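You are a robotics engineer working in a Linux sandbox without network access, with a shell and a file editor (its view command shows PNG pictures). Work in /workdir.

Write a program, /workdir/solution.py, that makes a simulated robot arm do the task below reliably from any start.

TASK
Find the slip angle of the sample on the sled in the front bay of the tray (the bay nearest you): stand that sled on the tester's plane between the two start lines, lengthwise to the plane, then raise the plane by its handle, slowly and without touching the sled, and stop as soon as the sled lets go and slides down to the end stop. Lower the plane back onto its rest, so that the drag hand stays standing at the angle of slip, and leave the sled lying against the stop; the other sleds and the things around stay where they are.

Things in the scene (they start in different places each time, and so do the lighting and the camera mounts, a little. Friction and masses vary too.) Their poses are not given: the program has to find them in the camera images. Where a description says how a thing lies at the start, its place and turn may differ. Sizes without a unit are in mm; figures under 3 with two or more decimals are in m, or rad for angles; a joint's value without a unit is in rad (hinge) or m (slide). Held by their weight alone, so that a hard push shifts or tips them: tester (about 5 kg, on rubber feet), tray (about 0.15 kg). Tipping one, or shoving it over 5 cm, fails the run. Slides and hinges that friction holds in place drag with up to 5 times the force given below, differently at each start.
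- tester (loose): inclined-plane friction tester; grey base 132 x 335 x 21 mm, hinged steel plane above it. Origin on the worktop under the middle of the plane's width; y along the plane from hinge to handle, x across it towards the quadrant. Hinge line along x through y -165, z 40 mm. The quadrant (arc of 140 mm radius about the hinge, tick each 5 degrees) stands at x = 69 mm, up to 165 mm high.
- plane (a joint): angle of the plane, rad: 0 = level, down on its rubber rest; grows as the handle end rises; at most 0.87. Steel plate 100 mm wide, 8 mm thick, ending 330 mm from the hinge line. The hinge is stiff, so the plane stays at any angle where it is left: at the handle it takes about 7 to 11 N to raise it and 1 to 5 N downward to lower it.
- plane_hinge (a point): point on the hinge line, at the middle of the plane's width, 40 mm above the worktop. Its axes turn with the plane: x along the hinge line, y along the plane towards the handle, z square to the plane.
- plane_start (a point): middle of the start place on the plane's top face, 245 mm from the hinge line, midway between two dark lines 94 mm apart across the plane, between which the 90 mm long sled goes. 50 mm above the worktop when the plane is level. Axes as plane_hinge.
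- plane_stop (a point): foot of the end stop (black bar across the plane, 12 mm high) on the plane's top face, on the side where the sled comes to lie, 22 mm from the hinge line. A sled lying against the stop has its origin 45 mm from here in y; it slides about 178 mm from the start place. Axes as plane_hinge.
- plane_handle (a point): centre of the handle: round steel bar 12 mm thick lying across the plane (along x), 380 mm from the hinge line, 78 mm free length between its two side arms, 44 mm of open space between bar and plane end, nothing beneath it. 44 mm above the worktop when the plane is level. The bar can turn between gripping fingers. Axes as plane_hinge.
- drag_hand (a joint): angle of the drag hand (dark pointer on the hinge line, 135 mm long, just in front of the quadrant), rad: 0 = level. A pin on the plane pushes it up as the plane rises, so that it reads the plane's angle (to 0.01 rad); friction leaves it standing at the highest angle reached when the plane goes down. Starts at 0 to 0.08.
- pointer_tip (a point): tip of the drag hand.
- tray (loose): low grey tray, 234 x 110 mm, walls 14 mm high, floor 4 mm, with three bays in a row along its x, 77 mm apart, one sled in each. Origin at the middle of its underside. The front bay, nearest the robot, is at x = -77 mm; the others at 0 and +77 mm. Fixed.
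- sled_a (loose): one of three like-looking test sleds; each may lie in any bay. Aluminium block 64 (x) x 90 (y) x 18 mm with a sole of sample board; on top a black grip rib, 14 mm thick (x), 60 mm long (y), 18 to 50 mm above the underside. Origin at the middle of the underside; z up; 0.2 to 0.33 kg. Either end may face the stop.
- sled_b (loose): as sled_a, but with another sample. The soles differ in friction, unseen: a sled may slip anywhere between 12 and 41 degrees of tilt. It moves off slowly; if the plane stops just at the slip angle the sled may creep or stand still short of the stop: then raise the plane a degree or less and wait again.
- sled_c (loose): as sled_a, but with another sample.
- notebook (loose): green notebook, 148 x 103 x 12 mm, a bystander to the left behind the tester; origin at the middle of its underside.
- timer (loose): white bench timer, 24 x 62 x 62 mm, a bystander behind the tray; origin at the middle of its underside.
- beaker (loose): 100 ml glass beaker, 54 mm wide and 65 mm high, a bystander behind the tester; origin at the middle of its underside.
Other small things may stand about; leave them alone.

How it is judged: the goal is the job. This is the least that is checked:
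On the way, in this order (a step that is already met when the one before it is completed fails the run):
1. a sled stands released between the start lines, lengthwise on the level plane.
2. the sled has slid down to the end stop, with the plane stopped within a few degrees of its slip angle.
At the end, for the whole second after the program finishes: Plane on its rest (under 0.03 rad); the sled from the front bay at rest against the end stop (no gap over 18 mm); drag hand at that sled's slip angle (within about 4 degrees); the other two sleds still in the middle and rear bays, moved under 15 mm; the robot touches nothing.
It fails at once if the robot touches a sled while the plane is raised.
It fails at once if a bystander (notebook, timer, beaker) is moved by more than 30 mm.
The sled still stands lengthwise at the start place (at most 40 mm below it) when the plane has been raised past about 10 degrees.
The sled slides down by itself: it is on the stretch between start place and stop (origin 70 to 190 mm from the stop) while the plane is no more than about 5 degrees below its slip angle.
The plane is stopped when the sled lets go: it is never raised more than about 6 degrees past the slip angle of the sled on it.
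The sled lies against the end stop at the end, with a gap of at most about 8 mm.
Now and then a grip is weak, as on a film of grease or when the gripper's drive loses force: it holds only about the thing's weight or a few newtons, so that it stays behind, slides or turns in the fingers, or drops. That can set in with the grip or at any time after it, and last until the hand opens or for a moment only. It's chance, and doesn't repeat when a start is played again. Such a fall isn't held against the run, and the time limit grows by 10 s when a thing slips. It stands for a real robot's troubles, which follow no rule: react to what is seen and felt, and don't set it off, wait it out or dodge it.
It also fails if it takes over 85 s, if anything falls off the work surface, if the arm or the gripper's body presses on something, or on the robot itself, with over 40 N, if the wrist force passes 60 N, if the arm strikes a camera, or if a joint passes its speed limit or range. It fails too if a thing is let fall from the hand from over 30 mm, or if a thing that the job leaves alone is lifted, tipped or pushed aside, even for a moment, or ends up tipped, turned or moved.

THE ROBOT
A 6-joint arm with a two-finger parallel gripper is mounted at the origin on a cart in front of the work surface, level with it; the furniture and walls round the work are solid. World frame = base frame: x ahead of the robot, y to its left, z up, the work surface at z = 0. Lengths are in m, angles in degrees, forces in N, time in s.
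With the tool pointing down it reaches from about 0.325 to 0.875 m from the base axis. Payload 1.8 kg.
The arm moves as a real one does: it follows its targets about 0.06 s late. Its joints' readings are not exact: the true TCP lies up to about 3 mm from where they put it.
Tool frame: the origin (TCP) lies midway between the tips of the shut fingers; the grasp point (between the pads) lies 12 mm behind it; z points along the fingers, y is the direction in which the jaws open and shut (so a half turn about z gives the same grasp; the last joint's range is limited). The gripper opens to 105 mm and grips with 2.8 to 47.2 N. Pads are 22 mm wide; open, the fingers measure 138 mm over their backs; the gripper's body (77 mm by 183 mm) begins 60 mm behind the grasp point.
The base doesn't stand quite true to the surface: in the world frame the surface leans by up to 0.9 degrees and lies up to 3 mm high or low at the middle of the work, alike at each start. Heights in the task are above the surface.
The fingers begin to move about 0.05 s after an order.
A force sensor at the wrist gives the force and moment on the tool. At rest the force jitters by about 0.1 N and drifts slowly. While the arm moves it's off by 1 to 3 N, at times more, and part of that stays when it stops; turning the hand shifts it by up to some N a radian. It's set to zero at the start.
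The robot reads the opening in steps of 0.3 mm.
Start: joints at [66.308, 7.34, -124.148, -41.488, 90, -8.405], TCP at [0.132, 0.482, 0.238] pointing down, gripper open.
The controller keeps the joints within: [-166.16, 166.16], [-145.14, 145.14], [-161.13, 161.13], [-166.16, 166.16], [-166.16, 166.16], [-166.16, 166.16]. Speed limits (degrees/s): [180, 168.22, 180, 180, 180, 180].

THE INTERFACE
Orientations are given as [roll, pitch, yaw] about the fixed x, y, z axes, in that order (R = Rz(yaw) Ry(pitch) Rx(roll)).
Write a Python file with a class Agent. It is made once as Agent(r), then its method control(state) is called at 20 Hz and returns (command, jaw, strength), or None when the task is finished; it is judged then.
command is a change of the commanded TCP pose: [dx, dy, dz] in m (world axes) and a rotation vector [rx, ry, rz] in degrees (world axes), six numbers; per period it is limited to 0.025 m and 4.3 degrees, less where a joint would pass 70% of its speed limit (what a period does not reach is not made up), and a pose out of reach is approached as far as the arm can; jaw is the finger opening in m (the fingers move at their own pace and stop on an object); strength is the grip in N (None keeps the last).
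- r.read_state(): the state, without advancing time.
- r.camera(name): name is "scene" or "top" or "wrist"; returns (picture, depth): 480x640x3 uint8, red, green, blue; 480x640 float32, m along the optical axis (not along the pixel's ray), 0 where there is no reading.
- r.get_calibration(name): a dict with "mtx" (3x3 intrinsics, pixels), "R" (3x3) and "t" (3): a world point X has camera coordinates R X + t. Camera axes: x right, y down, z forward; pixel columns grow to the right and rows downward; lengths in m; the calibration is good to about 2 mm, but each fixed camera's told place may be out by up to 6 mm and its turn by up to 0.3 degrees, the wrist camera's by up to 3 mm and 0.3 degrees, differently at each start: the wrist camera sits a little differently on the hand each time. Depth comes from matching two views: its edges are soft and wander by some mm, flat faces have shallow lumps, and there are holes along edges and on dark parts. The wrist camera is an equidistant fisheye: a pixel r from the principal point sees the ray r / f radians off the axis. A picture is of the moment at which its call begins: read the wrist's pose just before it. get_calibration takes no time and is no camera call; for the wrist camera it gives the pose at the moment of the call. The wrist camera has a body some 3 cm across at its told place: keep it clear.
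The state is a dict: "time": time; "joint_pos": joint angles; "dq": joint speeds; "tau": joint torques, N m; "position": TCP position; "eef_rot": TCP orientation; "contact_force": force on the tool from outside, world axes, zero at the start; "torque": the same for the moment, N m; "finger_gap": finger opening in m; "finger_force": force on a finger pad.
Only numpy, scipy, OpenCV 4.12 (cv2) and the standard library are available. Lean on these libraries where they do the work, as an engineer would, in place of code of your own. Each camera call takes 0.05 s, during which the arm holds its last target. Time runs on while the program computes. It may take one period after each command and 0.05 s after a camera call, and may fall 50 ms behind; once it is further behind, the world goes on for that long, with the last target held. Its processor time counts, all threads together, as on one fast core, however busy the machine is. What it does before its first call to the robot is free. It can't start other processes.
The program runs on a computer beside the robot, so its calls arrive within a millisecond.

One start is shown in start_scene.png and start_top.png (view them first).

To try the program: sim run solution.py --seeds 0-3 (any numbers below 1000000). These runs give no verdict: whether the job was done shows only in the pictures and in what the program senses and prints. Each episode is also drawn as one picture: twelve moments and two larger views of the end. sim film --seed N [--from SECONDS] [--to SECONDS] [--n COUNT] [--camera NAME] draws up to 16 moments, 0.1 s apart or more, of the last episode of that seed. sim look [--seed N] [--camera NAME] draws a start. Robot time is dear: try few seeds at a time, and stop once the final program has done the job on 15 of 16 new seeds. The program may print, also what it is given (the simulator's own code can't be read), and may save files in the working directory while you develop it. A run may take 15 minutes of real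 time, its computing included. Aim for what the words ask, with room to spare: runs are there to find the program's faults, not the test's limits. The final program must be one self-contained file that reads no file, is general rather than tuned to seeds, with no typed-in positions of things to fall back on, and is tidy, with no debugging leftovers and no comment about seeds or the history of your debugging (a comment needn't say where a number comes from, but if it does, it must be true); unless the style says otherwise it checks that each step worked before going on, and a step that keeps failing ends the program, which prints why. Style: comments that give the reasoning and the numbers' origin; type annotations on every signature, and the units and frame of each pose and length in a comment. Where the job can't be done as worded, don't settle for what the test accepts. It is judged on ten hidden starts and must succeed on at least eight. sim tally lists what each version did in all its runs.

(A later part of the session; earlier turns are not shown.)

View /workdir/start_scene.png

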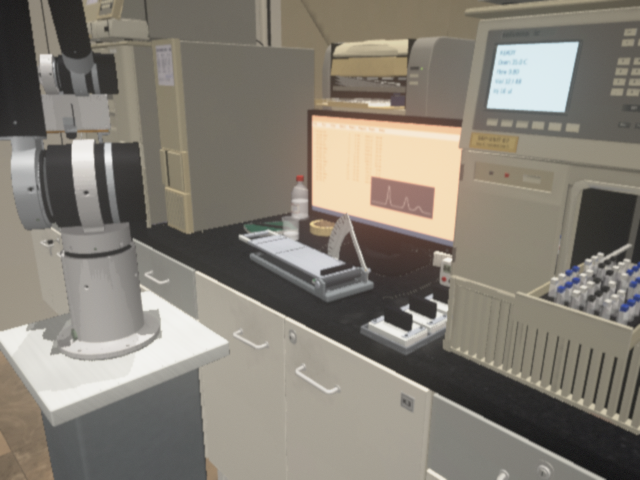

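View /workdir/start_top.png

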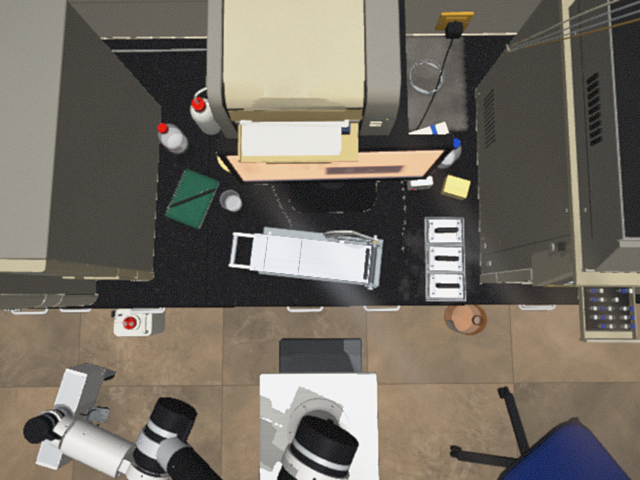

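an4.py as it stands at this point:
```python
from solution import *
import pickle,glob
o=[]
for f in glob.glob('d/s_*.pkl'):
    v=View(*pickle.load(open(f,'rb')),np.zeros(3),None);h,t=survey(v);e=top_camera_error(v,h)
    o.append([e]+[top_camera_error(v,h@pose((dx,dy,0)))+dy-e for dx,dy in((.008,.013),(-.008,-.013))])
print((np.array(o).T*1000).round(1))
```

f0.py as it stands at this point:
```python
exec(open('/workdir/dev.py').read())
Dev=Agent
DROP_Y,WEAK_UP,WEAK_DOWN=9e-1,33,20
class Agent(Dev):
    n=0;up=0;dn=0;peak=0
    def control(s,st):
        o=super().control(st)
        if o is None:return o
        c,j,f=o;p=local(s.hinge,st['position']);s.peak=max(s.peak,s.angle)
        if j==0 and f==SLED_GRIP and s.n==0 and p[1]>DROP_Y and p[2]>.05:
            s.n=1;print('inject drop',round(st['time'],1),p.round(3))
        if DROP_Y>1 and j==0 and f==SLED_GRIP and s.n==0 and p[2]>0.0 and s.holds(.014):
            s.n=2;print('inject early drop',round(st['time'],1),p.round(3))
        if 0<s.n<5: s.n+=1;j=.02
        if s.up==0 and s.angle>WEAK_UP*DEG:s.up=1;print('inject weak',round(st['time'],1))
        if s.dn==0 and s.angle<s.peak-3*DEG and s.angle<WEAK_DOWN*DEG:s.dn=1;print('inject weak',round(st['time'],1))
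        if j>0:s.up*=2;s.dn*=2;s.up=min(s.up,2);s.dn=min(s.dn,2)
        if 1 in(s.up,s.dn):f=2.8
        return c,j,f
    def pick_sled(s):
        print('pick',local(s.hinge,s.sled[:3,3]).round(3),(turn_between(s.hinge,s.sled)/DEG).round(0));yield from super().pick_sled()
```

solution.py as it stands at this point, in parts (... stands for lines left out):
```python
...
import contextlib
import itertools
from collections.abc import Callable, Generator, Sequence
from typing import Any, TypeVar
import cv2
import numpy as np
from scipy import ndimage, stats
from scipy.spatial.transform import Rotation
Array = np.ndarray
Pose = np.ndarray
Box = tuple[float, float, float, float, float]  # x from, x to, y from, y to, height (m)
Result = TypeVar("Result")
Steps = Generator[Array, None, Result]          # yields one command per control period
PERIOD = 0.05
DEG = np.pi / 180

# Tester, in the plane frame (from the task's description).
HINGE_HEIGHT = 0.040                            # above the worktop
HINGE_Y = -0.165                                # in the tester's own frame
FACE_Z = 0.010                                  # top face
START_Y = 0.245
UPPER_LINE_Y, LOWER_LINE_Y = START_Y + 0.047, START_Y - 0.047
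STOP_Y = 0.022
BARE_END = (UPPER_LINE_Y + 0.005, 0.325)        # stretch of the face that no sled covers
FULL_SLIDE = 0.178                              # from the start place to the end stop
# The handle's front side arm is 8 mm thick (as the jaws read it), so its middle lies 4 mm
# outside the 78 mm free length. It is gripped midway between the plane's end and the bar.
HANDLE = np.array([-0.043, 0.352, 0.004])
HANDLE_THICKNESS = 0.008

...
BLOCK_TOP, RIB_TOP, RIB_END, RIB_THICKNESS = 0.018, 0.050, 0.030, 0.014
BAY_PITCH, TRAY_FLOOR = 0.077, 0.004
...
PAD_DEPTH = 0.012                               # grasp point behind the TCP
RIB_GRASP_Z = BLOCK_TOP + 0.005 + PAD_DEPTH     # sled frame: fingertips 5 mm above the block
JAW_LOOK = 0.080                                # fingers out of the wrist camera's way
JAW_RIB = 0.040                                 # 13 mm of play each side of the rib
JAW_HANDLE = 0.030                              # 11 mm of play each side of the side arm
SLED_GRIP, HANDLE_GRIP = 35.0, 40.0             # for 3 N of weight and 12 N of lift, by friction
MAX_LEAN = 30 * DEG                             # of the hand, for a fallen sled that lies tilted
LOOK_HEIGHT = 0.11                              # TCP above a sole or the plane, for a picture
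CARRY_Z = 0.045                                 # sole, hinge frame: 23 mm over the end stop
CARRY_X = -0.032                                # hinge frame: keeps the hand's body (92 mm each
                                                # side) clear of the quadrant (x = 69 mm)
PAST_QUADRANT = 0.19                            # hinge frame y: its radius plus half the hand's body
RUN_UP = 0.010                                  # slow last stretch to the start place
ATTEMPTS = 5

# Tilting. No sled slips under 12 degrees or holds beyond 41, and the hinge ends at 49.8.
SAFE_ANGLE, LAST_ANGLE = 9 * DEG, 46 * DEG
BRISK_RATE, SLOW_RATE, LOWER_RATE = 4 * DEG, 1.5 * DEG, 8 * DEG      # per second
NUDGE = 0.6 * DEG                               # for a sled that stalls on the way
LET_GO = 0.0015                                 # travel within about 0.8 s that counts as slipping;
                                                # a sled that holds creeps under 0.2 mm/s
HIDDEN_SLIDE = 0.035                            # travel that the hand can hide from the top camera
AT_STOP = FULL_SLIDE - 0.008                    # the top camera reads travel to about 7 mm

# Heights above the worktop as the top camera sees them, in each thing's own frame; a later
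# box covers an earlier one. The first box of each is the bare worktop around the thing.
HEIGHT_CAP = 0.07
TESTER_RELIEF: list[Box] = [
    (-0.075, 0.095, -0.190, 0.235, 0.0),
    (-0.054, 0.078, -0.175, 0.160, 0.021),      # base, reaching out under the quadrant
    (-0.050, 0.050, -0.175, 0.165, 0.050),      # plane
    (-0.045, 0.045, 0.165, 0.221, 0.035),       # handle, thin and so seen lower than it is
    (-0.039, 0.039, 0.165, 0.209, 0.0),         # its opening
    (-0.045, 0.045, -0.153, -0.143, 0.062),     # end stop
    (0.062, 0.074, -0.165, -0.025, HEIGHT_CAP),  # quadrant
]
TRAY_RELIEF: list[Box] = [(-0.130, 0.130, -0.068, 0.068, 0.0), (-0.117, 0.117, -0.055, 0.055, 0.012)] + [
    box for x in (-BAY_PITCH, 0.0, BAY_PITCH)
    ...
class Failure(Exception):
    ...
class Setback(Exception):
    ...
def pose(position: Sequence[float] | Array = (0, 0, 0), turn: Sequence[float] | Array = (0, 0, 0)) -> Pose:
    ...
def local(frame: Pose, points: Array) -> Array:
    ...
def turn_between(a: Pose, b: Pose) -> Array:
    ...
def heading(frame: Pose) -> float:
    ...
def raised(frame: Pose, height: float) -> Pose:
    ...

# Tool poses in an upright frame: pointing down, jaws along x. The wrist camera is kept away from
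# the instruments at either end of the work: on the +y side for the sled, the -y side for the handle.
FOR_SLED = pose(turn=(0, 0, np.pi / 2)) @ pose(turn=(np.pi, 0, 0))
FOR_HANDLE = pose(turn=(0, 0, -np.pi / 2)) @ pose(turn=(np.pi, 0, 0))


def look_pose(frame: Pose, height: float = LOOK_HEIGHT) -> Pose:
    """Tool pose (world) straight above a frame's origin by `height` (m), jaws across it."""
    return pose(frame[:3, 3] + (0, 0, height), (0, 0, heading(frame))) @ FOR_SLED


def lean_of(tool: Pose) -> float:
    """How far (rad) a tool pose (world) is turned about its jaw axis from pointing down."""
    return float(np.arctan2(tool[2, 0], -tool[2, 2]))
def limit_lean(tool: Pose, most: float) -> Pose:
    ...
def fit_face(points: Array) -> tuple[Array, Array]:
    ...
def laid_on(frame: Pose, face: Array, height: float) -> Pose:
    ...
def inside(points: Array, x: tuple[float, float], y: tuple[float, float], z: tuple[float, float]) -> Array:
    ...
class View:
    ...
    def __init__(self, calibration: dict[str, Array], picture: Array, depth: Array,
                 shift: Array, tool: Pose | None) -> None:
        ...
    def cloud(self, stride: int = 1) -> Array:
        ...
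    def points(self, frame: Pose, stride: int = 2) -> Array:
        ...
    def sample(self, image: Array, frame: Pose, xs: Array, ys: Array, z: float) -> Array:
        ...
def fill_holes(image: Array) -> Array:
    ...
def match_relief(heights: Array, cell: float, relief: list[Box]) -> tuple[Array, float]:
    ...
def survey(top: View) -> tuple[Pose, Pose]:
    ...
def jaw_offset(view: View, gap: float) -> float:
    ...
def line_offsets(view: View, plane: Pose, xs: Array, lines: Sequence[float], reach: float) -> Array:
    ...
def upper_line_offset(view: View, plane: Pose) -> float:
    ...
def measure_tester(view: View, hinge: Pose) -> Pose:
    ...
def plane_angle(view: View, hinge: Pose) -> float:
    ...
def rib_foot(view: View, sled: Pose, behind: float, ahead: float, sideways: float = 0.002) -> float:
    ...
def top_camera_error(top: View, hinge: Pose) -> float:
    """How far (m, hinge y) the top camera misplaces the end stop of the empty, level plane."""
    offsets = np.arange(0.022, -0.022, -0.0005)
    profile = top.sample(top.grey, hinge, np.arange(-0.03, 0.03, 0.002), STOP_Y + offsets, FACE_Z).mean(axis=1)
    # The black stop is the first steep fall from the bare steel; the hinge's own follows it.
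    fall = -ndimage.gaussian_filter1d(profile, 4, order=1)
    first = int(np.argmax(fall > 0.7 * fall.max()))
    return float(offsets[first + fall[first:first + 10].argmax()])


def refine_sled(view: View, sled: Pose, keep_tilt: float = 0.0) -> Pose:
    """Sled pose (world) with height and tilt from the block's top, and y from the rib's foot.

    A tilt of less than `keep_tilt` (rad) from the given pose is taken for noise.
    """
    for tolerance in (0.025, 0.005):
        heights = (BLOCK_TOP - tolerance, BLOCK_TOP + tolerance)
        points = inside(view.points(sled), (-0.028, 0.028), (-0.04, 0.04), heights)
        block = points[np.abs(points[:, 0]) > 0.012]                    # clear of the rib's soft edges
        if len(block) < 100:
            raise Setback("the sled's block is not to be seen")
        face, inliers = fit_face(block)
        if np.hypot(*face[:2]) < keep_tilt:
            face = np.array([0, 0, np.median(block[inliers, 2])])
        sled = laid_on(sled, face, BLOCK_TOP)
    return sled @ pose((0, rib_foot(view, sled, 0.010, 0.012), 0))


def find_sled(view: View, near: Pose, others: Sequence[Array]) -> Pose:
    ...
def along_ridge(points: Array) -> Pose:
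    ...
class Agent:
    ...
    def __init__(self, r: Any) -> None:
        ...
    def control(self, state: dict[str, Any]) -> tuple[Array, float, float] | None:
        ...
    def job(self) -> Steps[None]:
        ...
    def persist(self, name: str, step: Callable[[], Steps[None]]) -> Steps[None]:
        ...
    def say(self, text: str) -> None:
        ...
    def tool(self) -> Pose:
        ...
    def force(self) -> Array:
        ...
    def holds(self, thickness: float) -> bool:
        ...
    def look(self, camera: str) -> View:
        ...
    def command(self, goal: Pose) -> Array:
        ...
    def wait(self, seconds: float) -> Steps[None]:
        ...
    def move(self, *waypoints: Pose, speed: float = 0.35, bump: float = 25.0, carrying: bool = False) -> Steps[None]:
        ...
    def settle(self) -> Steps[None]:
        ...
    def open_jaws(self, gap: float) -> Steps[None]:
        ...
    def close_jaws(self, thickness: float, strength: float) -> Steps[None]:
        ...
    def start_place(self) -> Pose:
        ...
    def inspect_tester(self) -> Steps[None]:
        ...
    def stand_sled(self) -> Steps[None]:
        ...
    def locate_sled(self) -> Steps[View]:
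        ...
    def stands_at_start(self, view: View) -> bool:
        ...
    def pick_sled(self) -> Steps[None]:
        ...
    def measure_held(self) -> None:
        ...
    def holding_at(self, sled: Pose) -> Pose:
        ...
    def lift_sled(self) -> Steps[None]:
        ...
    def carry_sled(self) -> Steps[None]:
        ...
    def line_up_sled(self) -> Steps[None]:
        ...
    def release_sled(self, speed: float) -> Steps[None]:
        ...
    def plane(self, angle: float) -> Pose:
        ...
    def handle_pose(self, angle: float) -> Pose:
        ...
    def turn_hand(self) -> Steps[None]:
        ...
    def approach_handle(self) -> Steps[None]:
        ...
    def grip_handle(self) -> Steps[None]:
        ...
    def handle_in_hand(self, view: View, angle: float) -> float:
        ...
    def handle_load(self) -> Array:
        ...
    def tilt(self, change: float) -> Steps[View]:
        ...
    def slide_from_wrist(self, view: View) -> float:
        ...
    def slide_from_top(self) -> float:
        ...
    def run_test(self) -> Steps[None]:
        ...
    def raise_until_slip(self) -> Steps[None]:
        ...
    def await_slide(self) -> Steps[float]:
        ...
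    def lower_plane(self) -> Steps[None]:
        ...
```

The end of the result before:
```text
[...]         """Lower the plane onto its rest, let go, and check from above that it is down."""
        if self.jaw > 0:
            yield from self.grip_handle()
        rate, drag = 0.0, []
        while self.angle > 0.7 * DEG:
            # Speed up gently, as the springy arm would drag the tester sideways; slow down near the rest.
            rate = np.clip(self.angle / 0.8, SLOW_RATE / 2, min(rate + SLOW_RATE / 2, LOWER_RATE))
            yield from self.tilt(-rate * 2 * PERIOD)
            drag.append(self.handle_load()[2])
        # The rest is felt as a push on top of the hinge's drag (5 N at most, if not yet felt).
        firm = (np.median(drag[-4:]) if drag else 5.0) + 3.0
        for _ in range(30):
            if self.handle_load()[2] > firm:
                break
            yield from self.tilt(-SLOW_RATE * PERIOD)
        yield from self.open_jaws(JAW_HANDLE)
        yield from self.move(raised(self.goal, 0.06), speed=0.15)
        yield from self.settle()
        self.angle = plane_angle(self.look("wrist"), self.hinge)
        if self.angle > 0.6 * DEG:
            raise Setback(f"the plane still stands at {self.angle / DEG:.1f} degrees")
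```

```bash
cd /workdir; python3 - <<'E'
s=open('solution.py').read()
i=s.index("    offsets = np.arange(0.022, -0.022, -0.0005)");j=s.index("\n\ndef refine_sled")
s=s[:i]+'''    # Within the camera's told error, nothing is as dark as the black stop, not even a shadow.
    offsets = np.arange(-0.017, 0.017, 0.0005)
    profile = top.sample(top.grey, hinge, np.arange(-0.03, 0.03, 0.002), STOP_Y + offsets, FACE_Z).mean(axis=1)
    return float(offsets[ndimage.gaussian_filter1d(profile, 2).argmin()])
'''+s[j:]
s=s.replace("STOP_Y = 0.022\n","STOP_Y = 0.018                                  # middle of the end stop, which looks 8 mm thick\n")
s=s.replace('''def look_pose(frame: Pose, height: float = LOOK_HEIGHT) -> Pose:
    """Tool pose (world) straight above a frame's origin by `height` (m), jaws across it."""
    return pose(frame[:3, 3] + (0, 0, height),''','''def look_pose(frame: Pose) -> Pose:
    """Tool pose (world) for a picture, straight above a frame's origin with the jaws along its x."""
    return pose(frame[:3, 3] + (0, 0, LOOK_HEIGHT),''')
s=s.replace("BRISK_RATE, SLOW_RATE, LOWER_RATE = 4 * DEG, 1.5 * DEG, 8 * DEG      # per second\n","BRISK_RATE, LOWER_RATE = 4 * DEG, 8 * DEG       # per second, where no sled can slip\nSLOW_RATE = 1.5 * DEG                           # per second: the plane stops within half a degree\n")
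s=s.replace("# Heights above the worktop as the top camera sees them, in each thing's own frame; a later\n# box covers an earlier one. The first box of each is the bare worktop around the thing.","# Heights above the worktop as the top camera sees them, in each thing's own frame (sizes from\n# the task's description and from pictures); a later box covers an earlier one. The first box\n# of each is the bare worktop around the thing.")
open('solution.py','w').write(s)
E
python3 an4.py; sim run solution.py --seeds 100-103
```

```text
[[ 0.  -0.5  0.   1.5 -4.5  3.5 -1.5  1.   0.5  5.5  1.   2.   1.   0.
   1.5  1.   3.5  1.   0.5  1.5  1.   1.5 -0.5  2.  -2.5 -2.   1.5  3.5
   1.   1.   0.5]
 [-0.  -0.5 -0.  -0.   0.5 -0.  -0.  -0.5 -0.5 -0.5 -0.  -0.  -0.  -0.
  -0.5 -0.5 -0.5 -0.5 -0.  -0.  -0.  -0.5 -0.5 -0.5 -0.5 -0.  -0.5 -0.
  -0.5 -0.  -0. ]
 [ 0.5  0.   0.   0.   0.   0.   0.   0.5  0.  -2.   0.   1.   0.5  0.
   0.   0.   0.   0.5  0.   0.5  0.   0.5  0.   0.5  0.5  0.   0.   0.
   0.   0.5  0. ]]
seed 100: ran (52.24 s, 0.69 s of it while the program computed)
  peaks (forces smoothed over 0.04 s; joint_speed as a share of its limit): {'wrist_N': 26.96, 'joint_speed': 0.45}
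  printed:
     17.2 s  the sled stands +0.7 mm along and +0.6 mm across from the start place
     41.5 s  the sled moves at 28.8 degrees
     50.9 s  done: the slip angle is 29.1 degrees
seed 101: ran (52.74 s, 0.64 s of it while the program computed)
  peaks (forces smoothed over 0.04 s; joint_speed as a share of its limit): {'wrist_N': 21.85, 'joint_speed': 0.45}
  printed:
     17.3 s  the sled stands -0.5 mm along and +0.7 mm across from the start place
     41.7 s  the sled moves at 28.3 degrees
     51.4 s  done: the slip angle is 28.5 degrees
seed 102: ran (55.08 s, 0.57 s of it while the program computed)
  peaks (forces smoothed over 0.04 s; joint_speed as a share of its limit): {'wrist_N': 19.45, 'joint_speed': 0.45}
  printed:
      7.3 s  standing the sled on the plane: the hand met something on its way
     20.1 s  the sled stands -0.2 mm along and +0.6 mm across from the start place
     44.4 s  the sled moves at 28.3 degrees
     53.7 s  done: the slip angle is 28.7 degrees
seed 103: ran (57.44 s, 0.59 s of it while the program computed)
  peaks (forces smoothed over 0.04 s; joint_speed as a share of its limit): {'wrist_N': 21.86, 'joint_speed': 0.45}
  printed:
     16.5 s  the sled stands +0.5 mm along and +0.5 mm across from the start place
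     45.7 s  the sled moves at 35.2 degrees
     56.1 s  done: the slip angle is 35.4 degrees
seed 100 drawn, picture: /workdir/pics/film_64_100.png
seed 101 drawn, picture: /workdir/pics/film_64_101.png
seed 102 drawn, picture: /workdir/pics/film_64_102.png
seed 103 drawn, picture: /workdir/pics/film_64_103.png
4 run
```

```bash
cd /workdir; sim film --seed 102 --from 6.2 --to 8.4 --n 12 --camera wrist; cat > early.py <<'E'
exec(open('/workdir/dev.py').read())
Dev=Agent
class Agent(Dev):
    def control(s,st):
        np.set_printoptions(suppress=True,precision=1,linewidth=170)
        if 5.6<st['time']<8.2:print(round(st['time'],2),local(s.sled,st['position'])*1000,(st['position']-s.goal[:3,3])*1000,st['contact_force'],round(st['finger_gap']*1000),st['joint_pos'])
        if st['time']>8.2:return None
        return super().control(st)
E
sim run early.py --seeds 102; ls -t pics | grep part | head -1
```

```text
picture: /workdir/pics/part_2_102.png
seed 102: ran (9.54 s, 0.34 s of it while the program computed)
  peaks (forces smoothed over 0.04 s; joint_speed as a share of its limit): {'wrist_N': 12.97, 'joint_speed': 0.28}
  printed:
    5.64 [  6.4   4.2 115.4] [-0.  -0.7  2.7] [-0.1 -0.3  0.4] 68 [ -42.5   27.6 -129.   -66.6   90.1 -132.3]
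    5.69 [  6.4   4.3 114.7] [ 0.1 -0.5  3.2] [0.1 0.3 0.9] 59 [ -42.5   27.7 -129.   -66.8   90.1 -132.4]
    5.74 [  6.4   4.3 113.6] [ 0.5 -0.1  4.2] [0.  0.5 0.9] 50 [ -42.5   27.9 -129.1  -67.1   90.1 -132.5]
    5.79 [  6.4   4.3 111.8] [0.9 0.3 5.3] [-0.1  0.7  0.4] 43 [ -42.5   28.2 -129.2  -67.5   90.1 -132.7]
    5.84 [  6.4   4.3 109.2] [1.5 1.  6.5] [-0.4  0.6  0.9] 41 [ -42.5   28.7 -129.3  -68.1   90.1 -132.9]
    5.89 [  6.5   4.7 105.5] [2.3 2.  7.4] [ 0.  -0.1  1.6] 40 [ -42.5   29.3 -129.4  -69.    90.2 -133.2]
    5.94 [  6.3   5.  100.8] [2.9 3.1 7.9] [ 0.2 -0.8  0.7] 40 [ -42.5   30.2 -129.6  -69.9   90.2 -133.6]
    5.99 [ 6.1  5.2 95.3] [3.4 4.  8. ] [ 0.2 -0.2  0.5] 40 [ -42.5   31.1 -129.7  -71.    90.2 -134. ]
    6.04 [ 5.4  5.  89.4] [3.4 4.4 8. ] [ 0.5  0.5 -0.1] 40 [ -42.6   32.1 -129.9  -72.2   90.3 -134.4]
    6.09 [ 4.6  4.6 83.2] [3.2 4.5 7.7] [ 0.7 -0.5 -0.6] 40 [ -42.7   33.2 -130.   -73.4   90.3 -134.8]
    6.14 [ 3.9  4.2 77. ] [3.  4.5 7.4] [-0.5 -0.4 -0.9] 40 [ -42.8   34.4 -130.1  -74.6   90.3 -135.1]
    6.19 [ 3.3  3.9 70.8] [2.7 4.3 7.1] [-0.6 -0.3  0.8] 40 [ -42.9   35.5 -130.2  -75.8   90.3 -135.3]
    6.24 [ 2.8  3.7 64.7] [2.5 4.2 7. ] [-1.3 -0.   0. ] 40 [ -43.    36.6 -130.2  -77.    90.3 -135.5]
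    6.29 [ 2.6  3.6 58.7] [2.3 4.1 6.9] [-1.   0.2 -0.3] 40 [ -43.    37.7 -130.2  -78.1   90.4 -135.6]
    6.34 [ 2.4  3.7 52.6] [2.1 4.1 6.7] [-1.2 -0.1 -1.4] 40 [ -43.    38.8 -130.2  -79.2   90.4 -135.7]
    6.39 [ 2.   4.1 46.5] [1.8 4.4 6. ] [-0.8  1.1 -0.9] 40 [ -43.    39.9 -130.2  -80.2   90.4 -135.7]
    6.44 [ 1.5  4.7 40.6] [1.3 4.8 4.9] [-0.1 -1.  -0.5] 40 [ -43.    41.  -130.2  -81.2   90.4 -135.7]
    6.49 [ 0.9  5.4 34.9] [0.6 5.4 3.4] [ 0.2 -0.6 -0.5] 40 [ -43.    42.  -130.2  -82.    90.4 -135.7]
    6.54 [ 0.2  6.1 30. ] [-0.   6.   1.7] [-0.2 -0.8 -0.5] 40 [ -43.    42.8 -130.2  -82.8   90.4 -135.7]
    6.59 [-0.5  6.5 26.1] [-0.7  6.3  0.1] [ 0.2 -0.2 -0.1] 40 [ -43.    43.5 -130.2  -83.3   90.4 -135.7]
    6.64 [-1.2  6.5 23.4] [-1.4  6.2 -1.1] [ 0.5  0.6 -0. ] 40 [ -43.1   43.9 -130.2  -83.7   90.4 -135.7]
    6.69 [-1.5  6.2 22.1] [-1.7  5.8 -1.5] [-4.6  8.3 14.2] 40 [ -43.2   44.2 -130.2  -84.1   90.4 -135.7]
    6.74 [-1.3  5.6 22.1] [-1.5  5.2 -1.5] [-2.6  6.3 10.7] 40 [ -43.2   44.3 -130.2  -84.3   90.4 -135.7]
    6.79 [-1.3  5.3 22.2] [-1.5  5.  -2.2] [-1.3  5.9  7.1] 40 [ -43.2   44.3 -130.2  -84.3   90.4 -135.7]
    6.84 [-1.2  5.  22.3] [-1.4  4.7 -3.6] [-0.7  3.1  4. ] 40 [ -43.3   44.3 -130.2  -84.3   90.4 -135.7]
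    6.89 [-1.2  4.7 22.7] [-1.4  4.4 -5.6] [-0.3 -0.1  0.2] 40 [ -43.3   44.3 -130.2  -84.3   90.4 -135.7]
    6.94 [-1.4  4.4 23.9] [-1.5  4.2 -7.6] [-0.6  0.2 -0.9] 40 [ -43.3   44.  -130.2  -84.    90.4 -135.7]
    6.99 [-1.6  4.2 26.5] [-1.7  4.  -9.1] [-0.5  0.9 -0.8] 40 [ -43.3   43.4 -130.2  -83.3   90.4 -135.7]
    7.04 [-1.4  3.4 31.1] [-1.4  3.3 -9.4] [-0.5  0.4 -2. ] 40 [ -43.4   42.6 -130.2  -82.5   90.4 -135.7]
    7.09 [-0.7  2.4 37.3] [-0.7  2.4 -8.6] [0.8 0.1 0.3] 40 [ -43.4   41.5 -130.2  -81.6   90.4 -135.7]
    7.14 [ 0.2  1.3 44.2] [ 0.1  1.4 -7.5] [-0.3  0.1  0.3] 40 [ -43.4   40.4 -130.2  -80.7   90.4 -135.7]
      7.1 s  standing the sled on the plane: the hand met something on its way
    7.19 [ 1.   0.2 51.1] [ 1.   0.5 -0.7] [-0.1 -0.1 -0.4] 40 [ -43.4   39.3 -130.2  -79.8   90.4 -135.7]
    7.24 [ 2.2 -1.1 56.3] [ 2.2 -0.6  3.8] [-0.3  0.3  1.1] 40 [ -43.4   38.6 -130.2  -79.5   90.4 -135.7]
    7.29 [ 2.3 -1.2 57.6] [ 2.3 -0.7  3.2] [-0.  -0.3  0.6] 40 [ -43.4   38.4 -130.2  -79.4   90.4 -135.7]
    7.34 [ 1.4 -0.2 56.8] [ 1.3  0.2 -1.3] [-0.  -0.  -1.4] 40 [ -43.4   38.3 -130.2  -78.9   90.4 -135.7]
    7.39 [ 0.2  1.  56.9] [ 0.1  1.4 -6.8] [ 0.4  0.4 -1. ] 40 [ -43.4   38.  -130.2  -78.2   90.4 -135.7]
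    7.44 [-0.6  1.8 59.6] [ -0.8   2.3 -11.3] [ 0.8  0.6 -1.1] 40 [ -43.4   37.2 -130.2  -77.1   90.4 -135.7]
    7.49 [-1.1  2.2 65.4] [ -1.4   2.8 -13.9] [-0.   0.3 -2.4] 40 [ -43.4   36.1 -130.2  -75.8   90.4 -135.7]
    7.54 [-1.4  2.4 73.3] [ -1.8   3.3 -14.4] [-0.4  1.4 -1.6] 40 [ -43.4   34.5 -130.2  -74.2   90.4 -135.7]
    7.59 [-1.   1.9 82.7] [ -1.6   3.1 -12.7] [ 0.4 -0.7 -2.1] 40 [ -43.4   32.9 -130.1  -72.5   90.4 -135.7]
    7.64 [-0.3  0.8 92.5] [-0.9  2.4 -9.2] [ 1.   1.4 -0.2] 40 [ -43.4   31.3 -129.9  -70.9   90.4 -135.7]
    7.69 [  0.4  -0.3 101. ] [-0.3  1.6 -5. ] [ 0.1  0.9 -0.5] 40 [ -43.4   29.9 -129.7  -69.6   90.3 -135.7]
    7.74 [  1.   -1.1 107.3] [ 0.2  1.  -1.1] [ 0.2  1.2 -0.7] 40 [ -43.4   28.9 -129.5  -68.6   90.3 -135.7]
    7.79 [  1.2  -1.6 111. ] [0.4 0.5 1.4] [ 0.2 -0.   0. ] 40 [ -43.4   28.3 -129.4  -67.9   90.3 -135.7]
    7.84 [  1.1  -1.8 112.2] [0.3 0.4 2.3] [0.3 0.1 0.5] 40 [ -43.4   28.1 -129.3  -67.6   90.2 -135.7]
    7.89 [  0.8  -1.7 111.9] [0.  0.5 1.9] [ 0.1  0.3 -0.4] 40 [ -43.4   28.1 -129.3  -67.4   90.2 -135.7]
    7.94 [  0.7  -1.6 111.7] [-0.1  0.6  1.8] [-0.   0.1 -0.1] 40 [ -43.4   28.1 -129.2  -67.3   90.2 -135.7]
    7.99 [  0.7  -1.7 111.8] [-0.1  0.5  1.8] [ 0.   0.  -0.1] 40 [ -43.4   28.1 -129.2  -67.3   90.1 -135.7]
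    8.04 [  0.8  -1.9 111.9] [0.  0.3 1.9] [ 0.1 -0.1 -0.2] 40 [ -43.4   28.1 -129.2  -67.3   90.1 -135.7]
    8.09 [  0.8  -2.  112. ] [0.1 0.2 2. ] [-0.1 -0.  -0.3] 44 [ -43.4   28.1 -129.2  -67.3   90.1 -135.7]
    8.14 [  0.9  -2.1 112. ] [0.1 0.1 2.1] [ 0.1 -0.1 -0. ] 52 [ -43.4   28.1 -129.2  -67.3   90.1 -135.7]
    8.19 [  0.9  -2.1 112.1] [0.2 0.1 2.1] [ 0.2  0.1 -0. ] 61 [ -43.4   28.1 -129.2  -67.3   90.1 -135.7]
seed 102 drawn, picture: /workdir/pics/film_65_102.png
1 run
part_2_102.png
```

View /workdir/pics/part_2_102.png

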